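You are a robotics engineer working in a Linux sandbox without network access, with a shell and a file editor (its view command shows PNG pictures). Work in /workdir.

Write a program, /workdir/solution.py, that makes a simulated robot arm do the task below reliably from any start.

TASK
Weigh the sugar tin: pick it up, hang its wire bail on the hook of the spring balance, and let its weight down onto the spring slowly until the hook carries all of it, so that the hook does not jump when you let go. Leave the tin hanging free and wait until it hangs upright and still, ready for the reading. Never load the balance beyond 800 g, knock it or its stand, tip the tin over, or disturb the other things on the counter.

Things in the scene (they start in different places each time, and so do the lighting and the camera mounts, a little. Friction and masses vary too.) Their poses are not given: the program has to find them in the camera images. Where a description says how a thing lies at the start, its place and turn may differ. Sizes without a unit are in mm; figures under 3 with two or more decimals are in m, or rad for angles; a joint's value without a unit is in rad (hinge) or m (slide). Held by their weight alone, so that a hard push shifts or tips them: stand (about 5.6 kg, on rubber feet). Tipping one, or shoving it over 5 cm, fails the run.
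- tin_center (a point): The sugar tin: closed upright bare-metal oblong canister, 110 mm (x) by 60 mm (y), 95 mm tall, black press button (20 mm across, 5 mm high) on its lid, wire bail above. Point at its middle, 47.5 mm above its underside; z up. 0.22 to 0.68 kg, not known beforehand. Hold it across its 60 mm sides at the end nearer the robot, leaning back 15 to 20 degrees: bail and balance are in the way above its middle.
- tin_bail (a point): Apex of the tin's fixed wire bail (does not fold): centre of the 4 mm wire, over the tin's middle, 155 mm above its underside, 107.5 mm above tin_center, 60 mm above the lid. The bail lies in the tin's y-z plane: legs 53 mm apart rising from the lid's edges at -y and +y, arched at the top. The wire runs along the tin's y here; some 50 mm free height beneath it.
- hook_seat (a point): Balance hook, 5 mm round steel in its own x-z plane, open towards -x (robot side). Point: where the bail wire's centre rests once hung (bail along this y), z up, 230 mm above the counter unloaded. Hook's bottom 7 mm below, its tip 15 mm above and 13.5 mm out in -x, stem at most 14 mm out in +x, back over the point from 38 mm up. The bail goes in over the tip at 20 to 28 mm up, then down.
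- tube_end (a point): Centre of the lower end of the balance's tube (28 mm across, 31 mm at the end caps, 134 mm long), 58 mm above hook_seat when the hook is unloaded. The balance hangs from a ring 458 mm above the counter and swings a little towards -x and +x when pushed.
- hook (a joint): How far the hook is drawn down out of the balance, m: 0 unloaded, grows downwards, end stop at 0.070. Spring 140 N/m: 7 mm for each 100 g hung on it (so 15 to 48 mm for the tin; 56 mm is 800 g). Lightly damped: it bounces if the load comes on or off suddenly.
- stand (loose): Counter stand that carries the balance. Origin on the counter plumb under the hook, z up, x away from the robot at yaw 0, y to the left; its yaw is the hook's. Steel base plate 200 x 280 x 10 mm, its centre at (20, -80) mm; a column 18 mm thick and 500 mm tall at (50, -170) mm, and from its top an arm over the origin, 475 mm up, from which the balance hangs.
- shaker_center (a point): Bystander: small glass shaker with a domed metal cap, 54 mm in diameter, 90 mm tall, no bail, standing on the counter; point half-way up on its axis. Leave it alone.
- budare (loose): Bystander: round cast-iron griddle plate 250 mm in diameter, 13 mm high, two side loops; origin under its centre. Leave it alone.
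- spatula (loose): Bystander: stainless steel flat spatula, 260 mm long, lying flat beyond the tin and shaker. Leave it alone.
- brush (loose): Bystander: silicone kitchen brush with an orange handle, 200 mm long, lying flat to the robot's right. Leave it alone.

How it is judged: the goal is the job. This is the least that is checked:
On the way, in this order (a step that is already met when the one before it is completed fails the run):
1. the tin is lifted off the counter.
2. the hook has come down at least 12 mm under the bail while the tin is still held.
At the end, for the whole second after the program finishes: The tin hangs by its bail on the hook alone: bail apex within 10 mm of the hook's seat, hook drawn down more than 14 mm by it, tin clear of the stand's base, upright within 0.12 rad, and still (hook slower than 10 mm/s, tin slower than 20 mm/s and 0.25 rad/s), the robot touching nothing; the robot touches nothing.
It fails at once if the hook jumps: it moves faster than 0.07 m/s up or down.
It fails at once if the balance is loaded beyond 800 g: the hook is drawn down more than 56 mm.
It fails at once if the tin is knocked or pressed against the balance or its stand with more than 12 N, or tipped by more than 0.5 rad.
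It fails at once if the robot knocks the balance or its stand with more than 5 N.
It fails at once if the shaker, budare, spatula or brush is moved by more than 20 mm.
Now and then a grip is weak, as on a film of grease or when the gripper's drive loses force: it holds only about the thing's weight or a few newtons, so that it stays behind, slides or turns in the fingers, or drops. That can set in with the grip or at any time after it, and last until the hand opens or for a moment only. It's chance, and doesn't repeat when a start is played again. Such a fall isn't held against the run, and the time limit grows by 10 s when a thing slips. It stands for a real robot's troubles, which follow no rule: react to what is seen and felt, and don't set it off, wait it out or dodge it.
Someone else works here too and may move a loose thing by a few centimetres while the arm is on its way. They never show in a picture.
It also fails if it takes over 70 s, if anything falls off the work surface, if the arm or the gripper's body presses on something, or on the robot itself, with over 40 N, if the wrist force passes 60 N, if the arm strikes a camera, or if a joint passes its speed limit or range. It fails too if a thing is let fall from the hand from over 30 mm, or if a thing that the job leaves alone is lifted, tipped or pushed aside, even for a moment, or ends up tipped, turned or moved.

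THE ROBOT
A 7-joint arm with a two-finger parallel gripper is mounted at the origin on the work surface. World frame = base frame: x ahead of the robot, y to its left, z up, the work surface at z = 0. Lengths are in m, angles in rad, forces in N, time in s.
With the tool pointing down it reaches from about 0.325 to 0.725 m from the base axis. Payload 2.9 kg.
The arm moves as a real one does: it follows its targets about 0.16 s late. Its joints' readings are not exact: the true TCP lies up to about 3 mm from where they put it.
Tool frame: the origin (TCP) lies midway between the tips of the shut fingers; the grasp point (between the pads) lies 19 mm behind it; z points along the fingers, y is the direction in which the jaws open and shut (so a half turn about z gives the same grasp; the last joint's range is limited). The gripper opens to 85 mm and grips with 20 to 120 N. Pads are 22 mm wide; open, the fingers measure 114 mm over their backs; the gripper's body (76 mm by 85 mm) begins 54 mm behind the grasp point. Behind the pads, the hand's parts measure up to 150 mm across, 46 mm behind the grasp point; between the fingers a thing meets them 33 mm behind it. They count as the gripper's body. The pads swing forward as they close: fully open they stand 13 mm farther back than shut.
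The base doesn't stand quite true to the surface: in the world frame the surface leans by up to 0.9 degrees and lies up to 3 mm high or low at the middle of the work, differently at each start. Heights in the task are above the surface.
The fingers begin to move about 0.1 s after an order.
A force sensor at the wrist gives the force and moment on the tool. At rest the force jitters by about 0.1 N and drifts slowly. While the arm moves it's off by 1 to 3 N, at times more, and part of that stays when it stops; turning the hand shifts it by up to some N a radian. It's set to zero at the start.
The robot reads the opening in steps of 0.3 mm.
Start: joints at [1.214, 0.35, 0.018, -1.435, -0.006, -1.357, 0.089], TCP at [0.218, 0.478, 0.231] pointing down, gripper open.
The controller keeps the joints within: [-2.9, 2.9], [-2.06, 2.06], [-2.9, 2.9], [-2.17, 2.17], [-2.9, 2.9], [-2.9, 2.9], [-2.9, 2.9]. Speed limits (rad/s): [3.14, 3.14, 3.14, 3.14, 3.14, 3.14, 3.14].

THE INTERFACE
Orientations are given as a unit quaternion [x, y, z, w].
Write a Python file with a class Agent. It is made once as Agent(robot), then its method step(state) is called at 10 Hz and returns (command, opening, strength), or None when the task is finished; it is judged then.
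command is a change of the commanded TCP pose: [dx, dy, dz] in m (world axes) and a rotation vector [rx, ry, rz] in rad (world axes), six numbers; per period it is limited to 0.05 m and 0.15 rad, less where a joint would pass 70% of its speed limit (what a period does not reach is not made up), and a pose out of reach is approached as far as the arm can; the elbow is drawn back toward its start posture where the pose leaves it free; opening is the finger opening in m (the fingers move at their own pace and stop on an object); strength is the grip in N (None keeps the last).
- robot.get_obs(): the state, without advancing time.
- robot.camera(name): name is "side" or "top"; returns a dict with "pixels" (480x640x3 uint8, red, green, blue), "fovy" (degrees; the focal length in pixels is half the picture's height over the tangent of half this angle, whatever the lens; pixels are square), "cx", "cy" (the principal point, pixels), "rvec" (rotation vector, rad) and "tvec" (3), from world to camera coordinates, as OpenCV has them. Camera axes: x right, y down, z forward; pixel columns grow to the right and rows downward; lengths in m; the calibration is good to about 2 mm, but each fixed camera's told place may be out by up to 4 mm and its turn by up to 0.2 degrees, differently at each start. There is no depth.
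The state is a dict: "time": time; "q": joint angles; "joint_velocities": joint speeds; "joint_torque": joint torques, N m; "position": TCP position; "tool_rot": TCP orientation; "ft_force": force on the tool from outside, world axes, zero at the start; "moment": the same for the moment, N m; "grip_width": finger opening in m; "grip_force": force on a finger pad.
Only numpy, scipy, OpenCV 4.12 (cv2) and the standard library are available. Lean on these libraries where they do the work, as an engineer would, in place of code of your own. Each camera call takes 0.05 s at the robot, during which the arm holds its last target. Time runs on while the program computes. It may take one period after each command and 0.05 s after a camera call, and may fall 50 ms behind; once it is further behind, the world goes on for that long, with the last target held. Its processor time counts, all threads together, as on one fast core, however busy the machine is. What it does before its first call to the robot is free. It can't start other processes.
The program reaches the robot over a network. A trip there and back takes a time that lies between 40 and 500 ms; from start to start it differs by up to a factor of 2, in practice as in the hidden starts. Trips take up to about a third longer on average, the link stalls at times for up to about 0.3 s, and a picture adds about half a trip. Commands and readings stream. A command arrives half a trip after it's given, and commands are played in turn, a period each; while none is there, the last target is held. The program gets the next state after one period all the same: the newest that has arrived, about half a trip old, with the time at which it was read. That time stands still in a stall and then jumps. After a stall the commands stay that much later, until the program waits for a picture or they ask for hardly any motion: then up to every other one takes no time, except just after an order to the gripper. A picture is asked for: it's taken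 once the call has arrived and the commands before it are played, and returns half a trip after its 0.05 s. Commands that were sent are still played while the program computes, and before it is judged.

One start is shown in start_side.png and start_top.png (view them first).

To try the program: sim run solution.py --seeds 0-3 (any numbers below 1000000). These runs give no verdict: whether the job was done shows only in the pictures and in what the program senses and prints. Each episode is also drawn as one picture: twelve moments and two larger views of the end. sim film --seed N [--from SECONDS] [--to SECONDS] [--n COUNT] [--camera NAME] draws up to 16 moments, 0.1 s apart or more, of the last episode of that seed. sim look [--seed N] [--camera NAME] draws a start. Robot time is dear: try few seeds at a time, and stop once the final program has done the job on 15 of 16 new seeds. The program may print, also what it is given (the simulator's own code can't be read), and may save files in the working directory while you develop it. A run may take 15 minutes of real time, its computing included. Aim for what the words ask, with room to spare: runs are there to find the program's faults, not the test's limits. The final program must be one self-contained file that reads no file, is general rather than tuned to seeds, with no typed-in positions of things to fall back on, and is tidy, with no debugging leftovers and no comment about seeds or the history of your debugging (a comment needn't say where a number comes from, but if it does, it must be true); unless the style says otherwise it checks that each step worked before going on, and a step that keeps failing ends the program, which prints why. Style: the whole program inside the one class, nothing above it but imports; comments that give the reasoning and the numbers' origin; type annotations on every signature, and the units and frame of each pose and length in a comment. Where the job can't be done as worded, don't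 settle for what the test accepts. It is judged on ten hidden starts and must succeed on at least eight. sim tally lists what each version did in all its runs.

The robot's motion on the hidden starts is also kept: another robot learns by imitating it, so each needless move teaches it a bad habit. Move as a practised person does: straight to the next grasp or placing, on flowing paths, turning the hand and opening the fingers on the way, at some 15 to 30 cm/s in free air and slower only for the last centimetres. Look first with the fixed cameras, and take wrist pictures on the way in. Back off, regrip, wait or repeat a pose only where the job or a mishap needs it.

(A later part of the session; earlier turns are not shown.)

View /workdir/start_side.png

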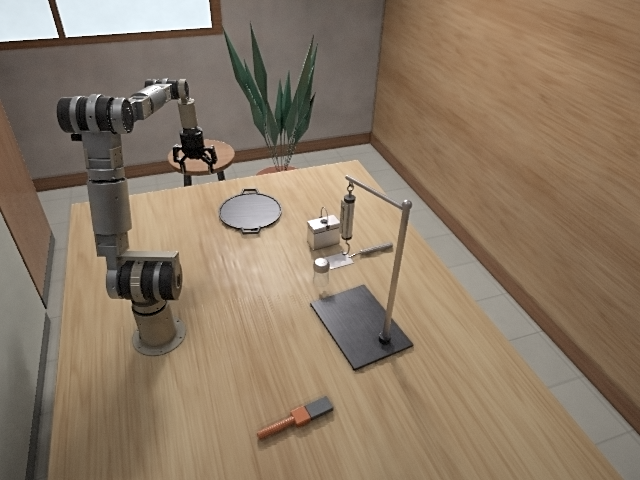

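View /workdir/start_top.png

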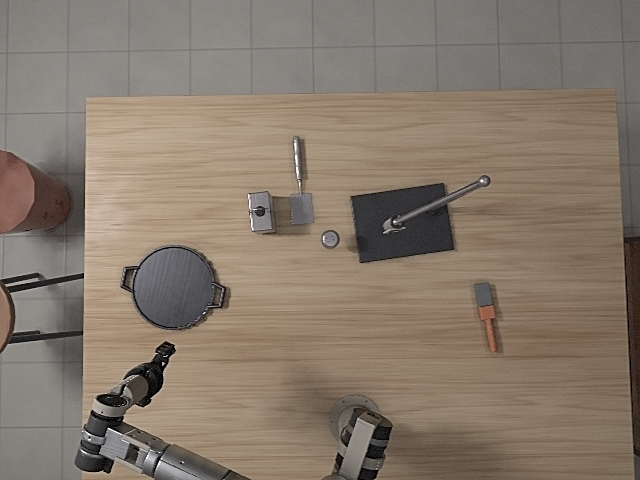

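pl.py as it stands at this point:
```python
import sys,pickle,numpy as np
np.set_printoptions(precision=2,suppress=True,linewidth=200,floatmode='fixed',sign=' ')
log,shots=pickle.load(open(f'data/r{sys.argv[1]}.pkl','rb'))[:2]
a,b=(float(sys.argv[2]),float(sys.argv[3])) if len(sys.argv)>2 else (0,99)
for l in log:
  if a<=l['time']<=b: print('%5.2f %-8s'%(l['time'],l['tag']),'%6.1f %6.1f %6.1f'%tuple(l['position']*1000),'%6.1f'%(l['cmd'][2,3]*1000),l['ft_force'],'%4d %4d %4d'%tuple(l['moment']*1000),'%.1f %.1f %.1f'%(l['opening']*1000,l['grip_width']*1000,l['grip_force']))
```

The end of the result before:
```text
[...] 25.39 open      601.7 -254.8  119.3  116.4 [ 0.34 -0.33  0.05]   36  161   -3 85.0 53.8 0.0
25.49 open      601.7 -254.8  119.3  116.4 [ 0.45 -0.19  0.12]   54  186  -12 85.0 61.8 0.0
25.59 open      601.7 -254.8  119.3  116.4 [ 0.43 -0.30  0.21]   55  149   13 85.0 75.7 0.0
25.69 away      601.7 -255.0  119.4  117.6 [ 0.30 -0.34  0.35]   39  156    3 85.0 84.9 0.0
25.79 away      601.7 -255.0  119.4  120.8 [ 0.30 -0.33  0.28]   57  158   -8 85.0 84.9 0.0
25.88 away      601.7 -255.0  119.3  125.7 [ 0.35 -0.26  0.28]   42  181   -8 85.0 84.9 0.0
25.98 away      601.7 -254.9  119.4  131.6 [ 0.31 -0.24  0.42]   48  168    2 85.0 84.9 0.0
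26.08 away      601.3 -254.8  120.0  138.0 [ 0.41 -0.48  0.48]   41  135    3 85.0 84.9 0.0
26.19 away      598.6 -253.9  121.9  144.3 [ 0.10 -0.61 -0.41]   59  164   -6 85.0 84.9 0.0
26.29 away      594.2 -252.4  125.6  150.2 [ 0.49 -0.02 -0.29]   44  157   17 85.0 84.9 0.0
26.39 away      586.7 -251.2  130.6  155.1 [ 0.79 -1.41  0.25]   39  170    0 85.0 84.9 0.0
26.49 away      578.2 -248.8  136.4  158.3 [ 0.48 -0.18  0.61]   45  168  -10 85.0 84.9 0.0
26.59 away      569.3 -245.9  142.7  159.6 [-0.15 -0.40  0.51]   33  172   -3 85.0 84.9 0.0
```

```bash
cd /workdir; python3 pl.py 1 4.3 27
```

View /workdir/pics/film_16_1.png

```text
 4.36 descend   596.0  234.6   72.1   50.2 [ 0.11  0.17  0.30]   27  204  -10 85.0 84.9 0.0
 4.46 pre       598.6  234.1   63.3   50.2 [-0.31  0.08 -0.12]   28  187   10 85.0 84.9 0.0
 4.56 pre       600.4  233.8   57.4   50.2 [-0.07  0.26 -0.14]   30  206   -3 85.0 84.9 0.0
 4.66 pre       601.3  233.8   54.5   50.2 [-0.25 -0.02 -0.23]   10  199   -1 85.0 84.9 0.0
 4.76 pre       601.7  233.8   53.6   50.2 [-0.31  0.17 -0.03]   39  194   -5 85.0 84.9 0.0
 4.86 pre       601.8  233.9   53.0   50.2 [-0.35  0.36  0.15]   35  198    4 85.0 84.9 0.0
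 4.97 pre       601.7  233.8   52.4   50.2 [-0.49 -0.03  0.05]   39  191   -1 85.0 84.9 0.0
 5.06 pre       601.6  233.7   51.8   50.2 [-0.53  0.23  0.23]   29  194   -9 85.0 84.9 0.0
 5.16 pre       601.5  233.6   51.3   50.2 [-0.37  0.13  0.24]   34  191   -9 85.0 84.9 0.0
 5.26 pre       601.4  233.4   50.8   50.2 [-0.42  0.53  0.08]   30  191   12 85.0 84.9 0.0
 5.37 pre       601.3  233.3   50.2   50.2 [-0.39  0.35  0.29]   42  205  -11 85.0 84.9 0.0
 5.46 pre       601.2  233.3   50.3   50.2 [-0.42  0.23  0.12]   24  195    3 85.0 84.9 0.0
 5.57 close     601.5  233.5   51.3   50.2 [-0.06  0.42  0.33]   45  201   -4 50.0 84.9 0.0
 5.67 close     601.7  233.6   52.0   50.2 [-0.62  0.14  0.07]   31  190   15 50.0 84.9 0.0
 5.76 close     601.7  233.7   52.4   50.2 [-0.59  0.29  0.03]   33  188    4 50.0 80.5 0.0
 5.86 close     601.7  233.4   52.7   50.2 [-2.67 -6.16  2.42] -656  366 -257 50.0 67.1 0.9
 5.96 close     602.6  233.2   53.3   50.2 [-13.34   1.70  22.28]  268   25   67 50.0 59.1 93.1
 6.06 close     602.5  233.6   53.4   50.2 [-0.83 -0.47  2.19]   21  255   -4 50.0 59.1 91.0
 6.16 close     602.6  233.7   53.4   50.2 [-0.54 -0.49  2.55]   -8  208  -15 50.0 59.1 90.9
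 6.26 close     602.5  233.7   53.4   50.2 [-0.47 -0.24  2.82] -133  170   17 50.0 59.1 90.9
 6.36 close     602.5  233.7   53.4   50.2 [-0.26 -0.21  3.14] -238  129   26 50.0 59.1 90.9
 6.46 close     602.5  233.6   53.4   50.2 [-0.34 -0.19  3.58] -278   95   16 50.0 59.1 90.9
 6.56 close     602.5  233.6   53.4   50.2 [ 0.02 -0.27  3.92] -307   61   31 50.0 59.1 90.9
 6.66 close     602.5  233.6   53.4   50.2 [-0.02 -0.17  4.23] -331   23   32 50.0 59.1 90.9
 6.76 close     602.5  233.6   53.4   50.2 [ 0.10 -0.07  4.70] -331   -4   33 50.0 59.1 91.0
 6.87 close     602.5  233.6   53.4   50.2 [ 0.24 -0.05  4.96] -331  -37   46 50.0 59.1 91.0
 6.97 lift      602.5  233.6   53.3   50.7 [ 0.33 -0.08  5.20] -325  -37   38 50.0 59.1 91.0
 7.06 lift      602.5  233.6   53.4   52.0 [ 0.29  0.01  5.01] -326  -49   44 50.0 59.1 91.0
 7.16 lift      602.5  233.6   53.4   54.0 [ 0.49  0.05  4.12] -298  -71   37 50.0 59.1 91.0
 7.26 lift      602.4  233.5   53.4   56.2 [ 1.03  0.46  1.63]  -74  -88   79 50.0 59.1 90.9
 7.36 lift      601.2  233.4   53.4   58.4 [-0.32  0.03 -2.04]  -56   88   34 50.0 59.1 90.4
 7.47 lift      599.8  233.5   54.1   60.3 [-0.59 -0.04 -5.28]  102  674  -14 50.0 59.1 90.4
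 7.56 lift      599.2  234.0   55.7   61.6 [-0.63  0.01 -5.55]  109  648    6 50.0 59.1 90.4
 7.66 lift      598.4  234.9   57.9   62.2 [-1.02  0.45 -5.31]  181  709   24 50.0 59.1 90.4
 7.76 weigh     598.4  233.8   59.8   62.2 [-0.28 -0.38 -4.88]   94  664  -11 50.0 59.1 90.4
 7.87 weigh     599.2  233.0   61.6   62.2 [-0.63  0.06 -5.54]   92  670    3 50.0 59.1 90.4
 7.96 weigh     600.4  233.3   63.3   62.2 [-0.12  0.17 -5.18]  140  637   11 50.0 59.1 90.4
 8.06 weigh     600.9  233.4   63.9   62.2 [-0.54  0.30 -5.22]  114  669    9 50.0 59.1 90.3
 8.16 weigh     601.3  233.5   64.4   62.2 [-0.16  0.20 -5.36]  116  656    6 50.0 59.1 90.3
 8.27 weigh     601.6  233.6   64.6   62.2 [-0.47  0.16 -5.45]  104  673  -14 50.0 59.1 90.3
 8.36 weigh     601.7  233.6   64.7   62.2 [-0.40  0.01 -5.37]   98  665  -19 50.0 59.1 90.3
 8.47 weigh     601.9  233.7   64.9   62.2 [-0.43  0.10 -5.38]  115  669  -11 50.0 59.1 90.3
 8.56 weigh     602.0  233.9   65.0   62.2 [-0.54  0.07 -5.36]  115  656   -3 50.0 59.1 90.3
 8.67 weigh     602.1  233.9   65.1   62.2 [-0.65  0.23 -5.31]  108  667   -5 50.0 59.1 90.3
 8.76 weigh     602.2  234.0   65.2   62.2 [-0.48  0.18 -5.27]  116  662    5 50.0 59.1 90.3
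 8.86 carry     602.4  234.1   65.3   64.1 [-0.64  0.09 -5.29]  116  673  -11 50.0 59.1 90.3
 9.21 carry     602.6  234.3   65.5   69.7 [-0.63  0.10 -5.35]  108  664  -13 50.0 59.1 90.3
 9.31 carry     602.4  234.2   66.1   78.3 [-0.55  0.40 -5.70]  113  684    3 50.0 59.1 90.3
 9.41 carry     601.7  233.8   68.2   89.4 [-0.50  0.56 -6.11]  131  683   -4 50.0 59.1 90.3
 9.52 carry     600.3  232.6   73.3  102.3 [-0.50  0.44 -5.76]  118  675    2 50.0 59.1 90.3
 9.61 carry     600.0  231.6   80.8  116.2 [-0.83  0.47 -5.92]  101  698  -12 50.0 59.1 90.3
 9.71 carry     600.4  230.1   92.6  130.4 [-0.16  0.81 -5.18]  125  665   11 50.0 59.1 90.4
 9.81 carry     600.0  226.4  105.6  144.2 [ 0.08  0.07 -4.82]  116  681   18 50.0 59.1 90.3
 9.91 carry     599.1  220.7  119.7  157.1 [-0.76  0.28 -5.94]   82  707  -12 50.0 59.1 90.3
10.01 carry     598.6  213.7  135.4  168.7 [-0.26  0.67 -5.53]   94  700   15 50.0 59.1 90.3
10.11 carry     597.3  203.6  151.1  178.5 [ 0.10  0.82 -4.43]  112  632   29 50.0 59.1 90.3
10.21 carry     593.3  189.3  163.8  186.4 [-0.12  0.14 -4.62]   64  696   12 50.0 59.1 90.3
10.32 carry     588.4  170.5  176.2  192.2 [ 0.36 -0.58 -4.93]   16  676    6 50.0 59.1 90.4
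10.42 carry     583.4  151.2  185.7  195.9 [-0.68  0.62 -5.55]   55  679   26 50.0 59.1 90.4
10.51 carry     578.3  131.0  192.8  197.6 [ 0.45 -0.46 -5.63]   22  676   -6 50.0 59.1 90.4
10.61 carry     572.5  107.1  198.8  197.5 [ 0.52  0.00 -5.68]  -17  683    6 50.0 59.1 90.5
10.71 carry     566.4   82.8  202.7  195.9 [-0.48 -0.31 -4.24]  -44  687    6 50.0 59.1 90.5
10.81 carry     560.7   57.0  204.7  193.0 [-1.13  1.02 -5.59]  -46  699   20 50.0 59.1 90.5
10.91 carry     555.4   30.4  204.9  189.2 [-0.32  0.48 -4.66]  -95  696   -7 50.0 59.1 90.5
11.01 carry     550.9    4.9  203.5  184.6 [-0.92 -0.35 -5.30] -108  691   -3 50.0 59.1 90.5
11.11 carry     547.2  -19.0  200.9  179.8 [-0.75 -0.23 -5.21] -125  690  -16 50.0 59.1 90.5
11.21 carry     544.4  -42.1  199.3  174.8 [-0.19  0.07 -4.86] -116  647   -2 50.0 59.1 90.4
11.31 carry     541.4  -64.1  195.6  170.1 [-0.78  1.12 -4.93] -130  706    6 50.0 59.1 90.4
11.41 carry     537.8  -74.2  188.1  165.6 [-4.36  2.12 -7.30]   76 1233  343 50.0 59.1 90.0
11.51 carry     538.5  -78.7  182.4  161.7 [-7.23 16.53 -4.76] 2355 1525 2405 50.0 59.1 88.8
11.61 carry     540.2  -81.4  176.7  158.4 [-10.03  23.82  -3.30] 3416 1680 3472 50.0 59.1 88.4
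11.71 carry     542.9  -83.2  171.8  155.8 [-10.97  27.09  -2.90] 3950 1808 3964 50.0 59.1 88.3
11.81 carry     546.6  -86.8  168.2  153.9 [-9.97 24.92 -2.10] 3573 1580 3614 50.0 59.1 88.6
11.91 carry     550.1  -90.3  165.3  152.7 [-9.44 22.82 -1.25] 3245 1463 3359 50.0 59.1 88.7
12.01 carry     553.2  -90.9  162.7  152.3 [-8.87 22.76 -1.49] 3339 1433 3390 50.0 59.1 88.7
12.11 prehook   555.9  -90.5  160.8  152.3 [-9.28 23.09 -1.45] 3320 1380 3392 50.0 59.1 88.7
12.21 prehook   557.6  -90.2  159.6  152.3 [-9.15 22.82 -0.80] 3246 1332 3320 50.0 59.1 88.7
12.31 prehook   558.5  -89.9  159.1  152.3 [-9.11 22.37 -0.82] 3187 1301 3269 50.0 59.1 88.8
12.41 prehook   558.9  -89.8  159.0  152.3 [-9.19 21.84 -0.73] 3114 1299 3229 50.0 59.1 88.8
12.51 insert    559.0  -89.9  158.9  151.8 [-9.03 21.35 -0.79] 3020 1298 3181 50.0 59.1 88.9
12.87 insert    561.1 -108.0  157.3  150.7 [-0.70  0.65 -6.02] -145  728   38 50.0 59.1 91.0
12.97 insert    561.9 -105.5  155.8  149.1 [-0.39 -0.47 -5.12] -302  668   -7 50.0 59.1 91.0
13.07 insert    562.1 -108.1  154.4  147.2 [-0.63  0.03 -5.34] -257  662    0 50.0 59.1 90.9
13.17 insert    564.0 -109.9  153.2  145.4 [-0.88 -0.92 -4.94] -389  671  -50 50.0 59.1 90.9
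13.28 insert    568.1 -106.6  151.5  143.8 [ 0.09  0.76 -5.48] -205  625   24 50.0 59.1 90.9
13.38 insert    572.6 -104.1  149.9  142.6 [-0.33  0.53 -5.28] -215  650   22 50.0 59.1 91.0
13.47 insert    577.4 -102.5  148.4  141.7 [-0.49 -0.07 -5.17] -239  635   19 50.0 59.1 91.0
13.57 insert    583.4 -101.5  147.0  141.1 [-0.17 -0.17 -5.26] -252  613   -7 50.0 59.1 91.0
13.67 insert    588.6 -100.4  145.7  140.9 [ 0.13  0.18 -5.58] -249  612   -2 50.0 59.1 91.0
13.77 insert    593.9  -99.1  144.7  140.8 [ 0.03  0.04 -5.70] -262  628    7 50.0 59.1 91.0
13.87 insert    598.8  -97.8  144.1  140.7 [-0.14  0.19 -5.70] -245  614   10 50.0 59.1 91.0
13.97 in        602.8  -96.7  143.7  140.7 [-0.52  0.33 -5.52] -248  608    6 50.0 59.1 91.0
14.07 in        605.6  -95.7  143.5  140.7 [-0.37 -0.12 -5.23] -244  594    1 50.0 59.1 91.0
14.17 in        607.0  -95.0  143.5  140.7 [-0.17  0.03 -5.01] -269  607    0 50.0 59.1 91.0
14.27 in        607.6  -94.3  143.5  140.7 [-0.37 -0.02 -5.36] -257  606  -13 50.0 59.1 91.0
14.38 in        607.9  -93.7  143.5  140.7 [-0.62  0.23 -5.34] -249  623   10 50.0 59.1 91.0
14.47 in        607.9  -93.6  143.5  140.7 [-0.70  0.22 -5.61] -253  626   21 50.0 59.1 91.0
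14.57 in        608.0  -93.8  143.4  140.7 [-0.80  0.08 -5.55] -263  638    7 50.0 59.1 91.0
14.67 in        608.0  -94.0  143.4  140.7 [-0.53  0.12 -5.52] -254  641   17 50.0 59.1 91.0
14.78 in        608.1  -94.1  143.4  140.7 [-0.50  0.14 -5.63] -255  628   14 50.0 59.1 91.0
14.87 in        608.1  -94.3  143.4  140.7 [-0.64  0.15 -5.55] -258  623   24 50.0 59.1 91.0
14.97 in        608.2  -94.2  143.4  140.7 [-0.53  0.13 -5.42] -265  634   17 50.0 59.1 91.0
15.07 lower     608.3  -94.3  143.3  140.6 [-0.58  0.18 -5.44] -243  623    6 50.0 59.1 91.0
15.43 lower     608.4  -94.3  143.3  140.3 [-0.48  0.02 -5.48] -263  613    7 50.0 59.1 91.0
15.52 lower     608.4  -94.3  143.3  139.7 [-0.51  0.10 -5.55] -268  624    5 50.0 59.1 91.0
15.62 lower     608.5  -94.3  143.3  138.9 [ 0.05 -0.09 -5.31] -260  514  -22 50.0 59.1 91.0
15.72 lower     607.9  -94.2  142.5  137.9 [-0.70  0.15 -5.77] -262  655    4 50.0 59.1 91.0
15.82 lower     607.9  -94.2  142.2  136.7 [-0.51  0.10 -5.72] -250  628   12 50.0 59.1 91.0
15.92 lower     607.8  -94.2  141.7  135.4 [-0.60  0.21 -5.61] -263  613    2 50.0 59.1 91.0
16.02 lower     607.9  -94.2  141.2  133.9 [-0.67  0.02 -5.43] -245  622   -1 50.0 59.1 91.0
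16.12 lower     607.9  -94.2  140.6  132.3 [-0.75 -0.14 -5.56] -259  626    7 50.0 59.1 91.0
16.22 lower     608.0  -94.3  140.1  130.5 [-0.76 -0.15 -5.42] -262  619   12 50.0 59.1 91.0
16.32 lower     608.1  -94.3  139.4  128.6 [-0.47  0.23 -5.36] -252  623    8 50.0 59.1 91.0
16.42 lower     608.2  -94.3  138.8  126.6 [-0.74  0.02 -5.18] -262  631    0 50.0 59.1 91.0
16.52 lower     608.2  -94.3  136.7  124.5 [-0.78 -0.01 -5.43] -266  612   22 50.0 59.1 91.0
16.62 lower     607.9  -94.3  134.0  122.3 [-0.25  0.20 -5.33] -261  627    6 50.0 59.1 91.0
16.72 lower     607.8  -94.3  131.4  120.0 [-0.59  0.15 -5.30] -252  610    2 50.0 59.1 91.0
16.82 lower     607.7  -94.4  129.0  117.6 [-0.56  0.11 -5.56] -256  618    1 50.0 59.1 91.0
16.92 lower     607.6  -94.4  126.6  115.3 [-0.10 -0.01 -5.33] -259  621   -1 50.0 59.1 91.0
17.02 lower     607.6  -94.5  124.3  112.8 [-0.33 -0.03 -5.36] -270  594    2 50.0 59.1 91.0
17.12 lower     607.5  -94.6  121.8  110.4 [-0.38  0.27 -5.36] -264  612    7 50.0 59.1 91.0
17.22 lower     607.5  -94.7  119.7  107.9 [-0.34  0.31 -5.60] -260  608    4 50.0 59.1 91.0
17.32 lower     607.5  -94.7  117.2  105.5 [-0.12 -0.08 -5.69] -276  610    1 50.0 59.1 91.0
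17.42 lower     607.4  -94.8  114.8  103.0 [-0.33 -0.03 -5.65] -257  600   -1 50.0 59.1 91.0
17.52 lower     607.4  -94.8  112.4  100.6 [ 0.01  0.19 -5.52] -228  590    6 50.0 59.1 91.0
17.62 lower     607.3  -94.5  109.7   98.2 [-0.47  0.26 -5.40] -229  613   18 50.0 59.1 91.0
17.72 lower     607.3  -94.5  107.5   95.9 [-0.11  0.52 -5.64] -253  612    6 50.0 59.1 91.0
17.82 lower     607.3  -94.4  105.0   93.6 [-0.28  0.32 -5.61] -246  604    8 50.0 59.1 91.0
17.92 lower     607.3  -94.3  102.6   91.4 [-0.02  0.30 -5.41] -248  607   -2 50.0 59.1 91.0
18.02 lower     607.2  -94.3  100.3   89.3 [-0.45  0.19 -5.40] -258  597   12 50.0 59.1 91.0
18.12 lower     607.2  -94.3   97.7   87.3 [-0.20 -0.07 -5.27] -247  595    5 50.0 59.1 91.0
18.23 lower     607.2  -94.3   95.5   85.4 [-0.39 -0.24 -5.13] -254  606  -16 50.0 59.1 91.0
18.32 lower     607.2  -94.3   93.6   83.6 [-0.06  0.01 -5.49] -257  599   -7 50.0 59.1 91.0
18.42 lower     607.1  -94.3   91.5   82.0 [-0.36 -0.09 -5.31] -254  606   -2 50.0 59.1 91.0
18.52 lower     607.1  -94.3   89.5   80.5 [-0.44  0.13 -5.22] -257  613   -1 50.0 59.1 91.0
18.62 lower     607.1  -94.3   87.5   79.1 [-0.37 -0.15 -5.59] -252  611   10 50.0 59.1 91.0
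18.72 lower     607.0  -94.3   85.9   78.0 [-0.15 -0.23 -5.44] -250  600   11 50.0 59.1 91.0
18.82 lower     607.0  -94.3   84.3   77.0 [-0.24 -0.15 -5.55] -250  607    0 50.0 59.1 91.0
18.93 lower     607.0  -94.3   82.7   76.2 [-0.16 -0.10 -5.31] -255  607   -2 50.0 59.1 91.0
19.02 lower     607.0  -94.3   81.6   75.6 [-0.24 -0.22 -5.41] -267  622    0 50.0 59.1 91.0
19.12 lower     606.9  -94.3   80.5   75.3 [-0.35 -0.27 -5.61] -257  603  -15 50.0 59.1 91.0
19.22 lower     606.9  -94.3   79.6   75.1 [-0.19 -0.23 -5.34] -264  606    4 50.0 59.1 91.0
19.32 low       606.9  -94.3   78.9   75.1 [ 0.02 -0.17 -5.47] -255  611   -1 50.0 59.1 91.0
19.42 low       606.9  -94.3   78.4   75.1 [-0.02 -0.12 -5.55] -266  607    4 50.0 59.1 91.0
19.52 low       606.9  -94.3   78.1   75.1 [-0.11 -0.20 -5.45] -253  586  -10 50.0 59.1 91.0
19.62 low       606.9  -94.3   77.9   75.1 [-0.18 -0.14 -5.47] -261  617    4 50.0 59.1 91.0
19.72 low       606.9  -94.3   77.9   75.1 [-0.26 -0.12 -5.40] -258  598   10 50.0 59.1 91.0
19.82 low       606.9  -94.2   77.9   75.1 [-0.17 -0.21 -5.47] -258  613   -1 50.0 59.1 91.0
19.92 low       606.9  -94.2   77.9   75.1 [-0.19 -0.21 -5.39] -248  614   21 50.0 59.1 91.0
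20.02 low       606.9  -94.2   77.8   75.1 [-0.20 -0.18 -5.44] -258  616   -1 50.0 59.1 91.0
20.12 low       606.9  -94.2   77.8   75.1 [-0.26 -0.11 -5.45] -268  626   -1 50.0 59.1 91.0
20.23 low       606.9  -94.2   77.8   75.1 [-0.16 -0.09 -5.36] -248  607   22 50.0 59.1 91.0
20.32 low       606.9  -94.1   77.8   75.1 [-0.25 -0.16 -5.52] -240  616    3 50.0 59.1 91.0
20.42 low       606.9  -94.1   77.8   75.1 [-0.12 -0.11 -5.53] -258  609    0 50.0 59.1 91.0
20.52 low       606.9  -94.1   77.8   75.1 [-0.27 -0.18 -5.52] -259  615   -3 50.0 59.1 91.0
20.62 low       606.9  -94.1   77.8   75.1 [-0.29 -0.30 -5.52] -258  615  -10 50.0 59.1 91.0
20.73 low       606.9  -94.1   77.8   75.1 [-0.26 -0.33 -5.44] -256  590   10 50.0 59.1 91.0
20.82 soft      606.9  -94.1   77.8   75.1 [-0.20 -0.20 -5.40] -265  590    0 50.0 59.1 91.0
21.23 soft      606.9  -94.0   77.7   75.1 [-0.23 -0.29 -5.51] -243  603    0 50.0 59.1 91.0
21.32 soft      606.9  -94.0   77.7   75.1 [-0.18 -0.27 -5.43] -263  612   -2 50.0 59.1 91.0
21.43 soft      607.5  -94.2   78.1   75.1 [ 1.29  3.73 -3.56]  267  238   99 50.0 59.1 83.4
21.52 soft      607.6  -94.5   78.0   75.1 [ 0.58 -0.37 -3.52] -203  279  -20 50.0 59.1 79.3
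21.63 ease      607.5  -94.5   78.0   75.1 [-0.19  0.15 -2.88] -102  358   24 56.1 59.1 79.2
21.73 ease      607.5  -94.5   78.0   75.1 [-0.22  0.09 -3.03] -107  356   11 56.3 59.1 79.2
21.82 ease      607.5  -94.5   78.0   75.1 [-0.27  0.28 -3.02] -115  358   24 56.5 59.1 79.2
21.93 ease      607.5  -94.4   78.0   75.1 [-0.36  0.12 -3.19] -130  353    9 56.7 59.1 79.2
22.02 ease      607.5  -94.4   78.0   75.1 [-0.41  0.19 -3.06] -138  348   16 56.9 59.1 79.2
22.12 ease      607.5  -94.5   78.0   75.1 [-0.38  0.19 -3.18] -117  362   15 57.1 59.1 79.2
22.23 ease      607.5  -94.5   78.0   75.1 [-0.11  0.26 -3.15]  -73  327   18 57.3 59.1 79.2
22.32 ease      607.6  -94.4   78.0   75.1 [-0.65  0.08 -2.90] -135  379   13 57.5 59.1 79.2
22.43 ease      607.4  -94.4   78.0   75.1 [ 0.17  0.10 -3.00] -122  196  -18 57.7 59.1 79.2
22.52 ease      607.4  -94.4   78.0   75.1 [ 0.13  0.06 -2.77] -108  179   -1 57.9 59.1 79.2
22.62 ease      607.3  -94.4   78.0   75.1 [ 0.11  0.12 -2.63] -119  139  -25 58.1 59.1 79.2
22.73 ease      607.3  -94.4   78.0   75.1 [ 0.37  0.17 -2.57] -116  123  -24 58.3 59.1 79.2
22.82 ease      607.2  -94.4   78.0   75.1 [ 0.35  0.13 -2.49] -131  114  -24 58.5 59.1 79.2
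22.93 ease      607.2  -94.4   78.0   75.1 [ 0.40  0.11 -2.37] -116  106  -24 58.7 59.1 79.2
23.02 ease      607.2  -94.4   78.0   75.1 [ 0.24  0.13 -2.27] -113   78  -34 58.9 59.1 79.2
23.12 ease      607.2  -94.4   78.0   75.1 [ 0.49  0.14 -2.02] -120   66  -25 59.1 59.1 79.2
23.23 ease      607.0  -94.4   77.9   75.1 [ 0.54  0.09 -1.22] -104  -83  -18 59.3 59.1 77.5
23.32 ease      607.0  -94.4   77.9   75.1 [ 0.31  0.12 -1.44]  -82  -67  -38 59.5 59.4 63.9
23.43 ease      607.0  -94.4   77.8   75.1 [ 0.49  0.22 -1.57] -100  -73  -32 59.7 59.4 49.8
23.52 ease      606.9  -94.4   77.8   75.1 [ 0.37  0.20 -1.70]  -90  -13  -30 59.9 59.7 35.7
23.62 ease      606.9  -94.4   77.8   75.1 [ 0.26  0.11 -1.85] -109   24  -19 60.1 59.7 21.5
23.73 ease      606.9  -94.4   77.7   75.1 [ 0.21  0.16 -2.31] -144   96  -32 60.3 60.0 7.0
23.83 ease      606.7  -94.3   77.9   75.1 [-0.19 -0.09  0.44]  -84  184    9 60.5 60.0 0.0
23.93 ease      606.7  -94.4   77.8   75.1 [-0.01 -0.04  0.10]  -93  160    9 60.7 60.3 0.0
24.02 ease      606.7  -94.4   77.8   75.1 [-0.05  0.35  0.03]  -70  164   18 60.9 60.6 0.0
24.12 ease      606.7  -94.4   77.8   75.1 [-0.12  0.08  0.11]  -67  174    5 61.1 60.6 0.0
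24.23 ease      606.7  -94.2   77.8   75.1 [-0.18  0.25  0.06]  -62  167    2 61.3 60.9 0.0
24.32 ease      606.8  -94.1   77.8   75.1 [-0.10  0.23  0.14]  -72  175    8 61.5 61.2 0.0
24.43 ease      606.8  -94.1   77.8   75.1 [-0.14  0.18 -0.07]  -76  185    5 61.7 61.2 0.0
24.52 ease      606.8  -94.2   77.8   75.1 [-0.10  0.26 -0.13]  -72  180    8 61.9 61.5 0.0
24.62 ease      606.8  -94.1   77.8   75.1 [-0.26  0.30 -0.11]  -83  172   13 62.1 61.8 0.0
24.73 ease      606.8  -94.1   77.8   75.1 [-0.12  0.26  0.08]  -95  186    2 62.3 61.8 0.0
24.82 ease      606.8  -94.1   77.8   75.1 [-0.15  0.27 -0.04]  -77  173    3 62.5 62.1 0.0
24.93 ease      606.8  -94.1   77.8   75.1 [-0.15  0.26 -0.01]  -63  178    7 62.7 62.4 0.0
25.02 ease      606.8  -94.1   77.8   75.1 [-0.07  0.20  0.06]  -84  187   -2 62.9 62.4 0.0
25.12 ease      606.8  -94.1   77.8   75.1 [-0.17  0.17 -0.03]  -81  162    3 63.1 62.7 0.0
25.23 open      606.8  -94.1   77.8   75.1 [-0.13  0.17 -0.00]  -69  171    0 85.0 63.0 0.0
25.32 open      606.8  -94.1   77.8   75.1 [ 0.06  0.17  0.04]  -87  172    2 85.0 63.0 0.0
25.43 open      606.7  -94.3   77.8   75.1 [-0.22  0.24  0.06]  -72  170    6 85.0 67.7 0.0
25.52 open      606.7  -94.3   77.8   75.1 [-0.12  0.18 -0.11]  -75  182   -6 85.0 81.1 0.0
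25.62 open      606.8  -94.3   77.8   75.1 [-0.10  0.16 -0.16]  -72  173   10 85.0 84.9 0.0
25.73 open      606.7  -94.3   77.8   75.1 [-0.04  0.29 -0.05]  -67  168    7 85.0 84.9 0.0
25.82 away      606.7  -94.3   77.8   76.3 [-0.01  0.21  0.11]  -73  164  -18 85.0 84.9 0.0
25.93 away      606.3  -94.3   77.5   79.6 [-0.02  0.46 -0.08]  -74  177    3 85.0 84.9 0.0
26.02 away      605.8  -94.7   77.1   84.4 [ 0.10  0.14  0.00]  -79  181    4 85.0 84.9 0.0
26.13 away      603.5  -95.7   77.4   90.3 [-0.34 -0.06 -0.70]  -60  174    6 85.0 84.9 0.0
26.23 away      600.0  -97.5   81.5   96.7 [ 0.47 -0.21 -0.39]  -93  160   12 85.0 84.9 0.0
26.32 away      594.4  -98.8   86.4  103.0 [ 0.48  0.41 -0.21]  -78  173    2 85.0 84.9 0.0
26.43 away      586.1 -101.7   93.1  108.9 [-0.15 -0.19 -0.54]  -70  168   -5 85.0 84.9 0.0
26.53 away      577.6 -105.2   99.6  113.7 [-0.51 -0.36 -0.36]  -69  179   -9 85.0 84.9 0.0
26.63 away      568.9 -109.6  105.8  117.0 [-0.24 -0.08  0.10]  -76  176    0 85.0 84.9 0.0
26.73 away      560.9 -113.9  111.5  118.2 [-0.86 -0.29  0.50]  -70  173    0 85.0 84.9 0.0
```

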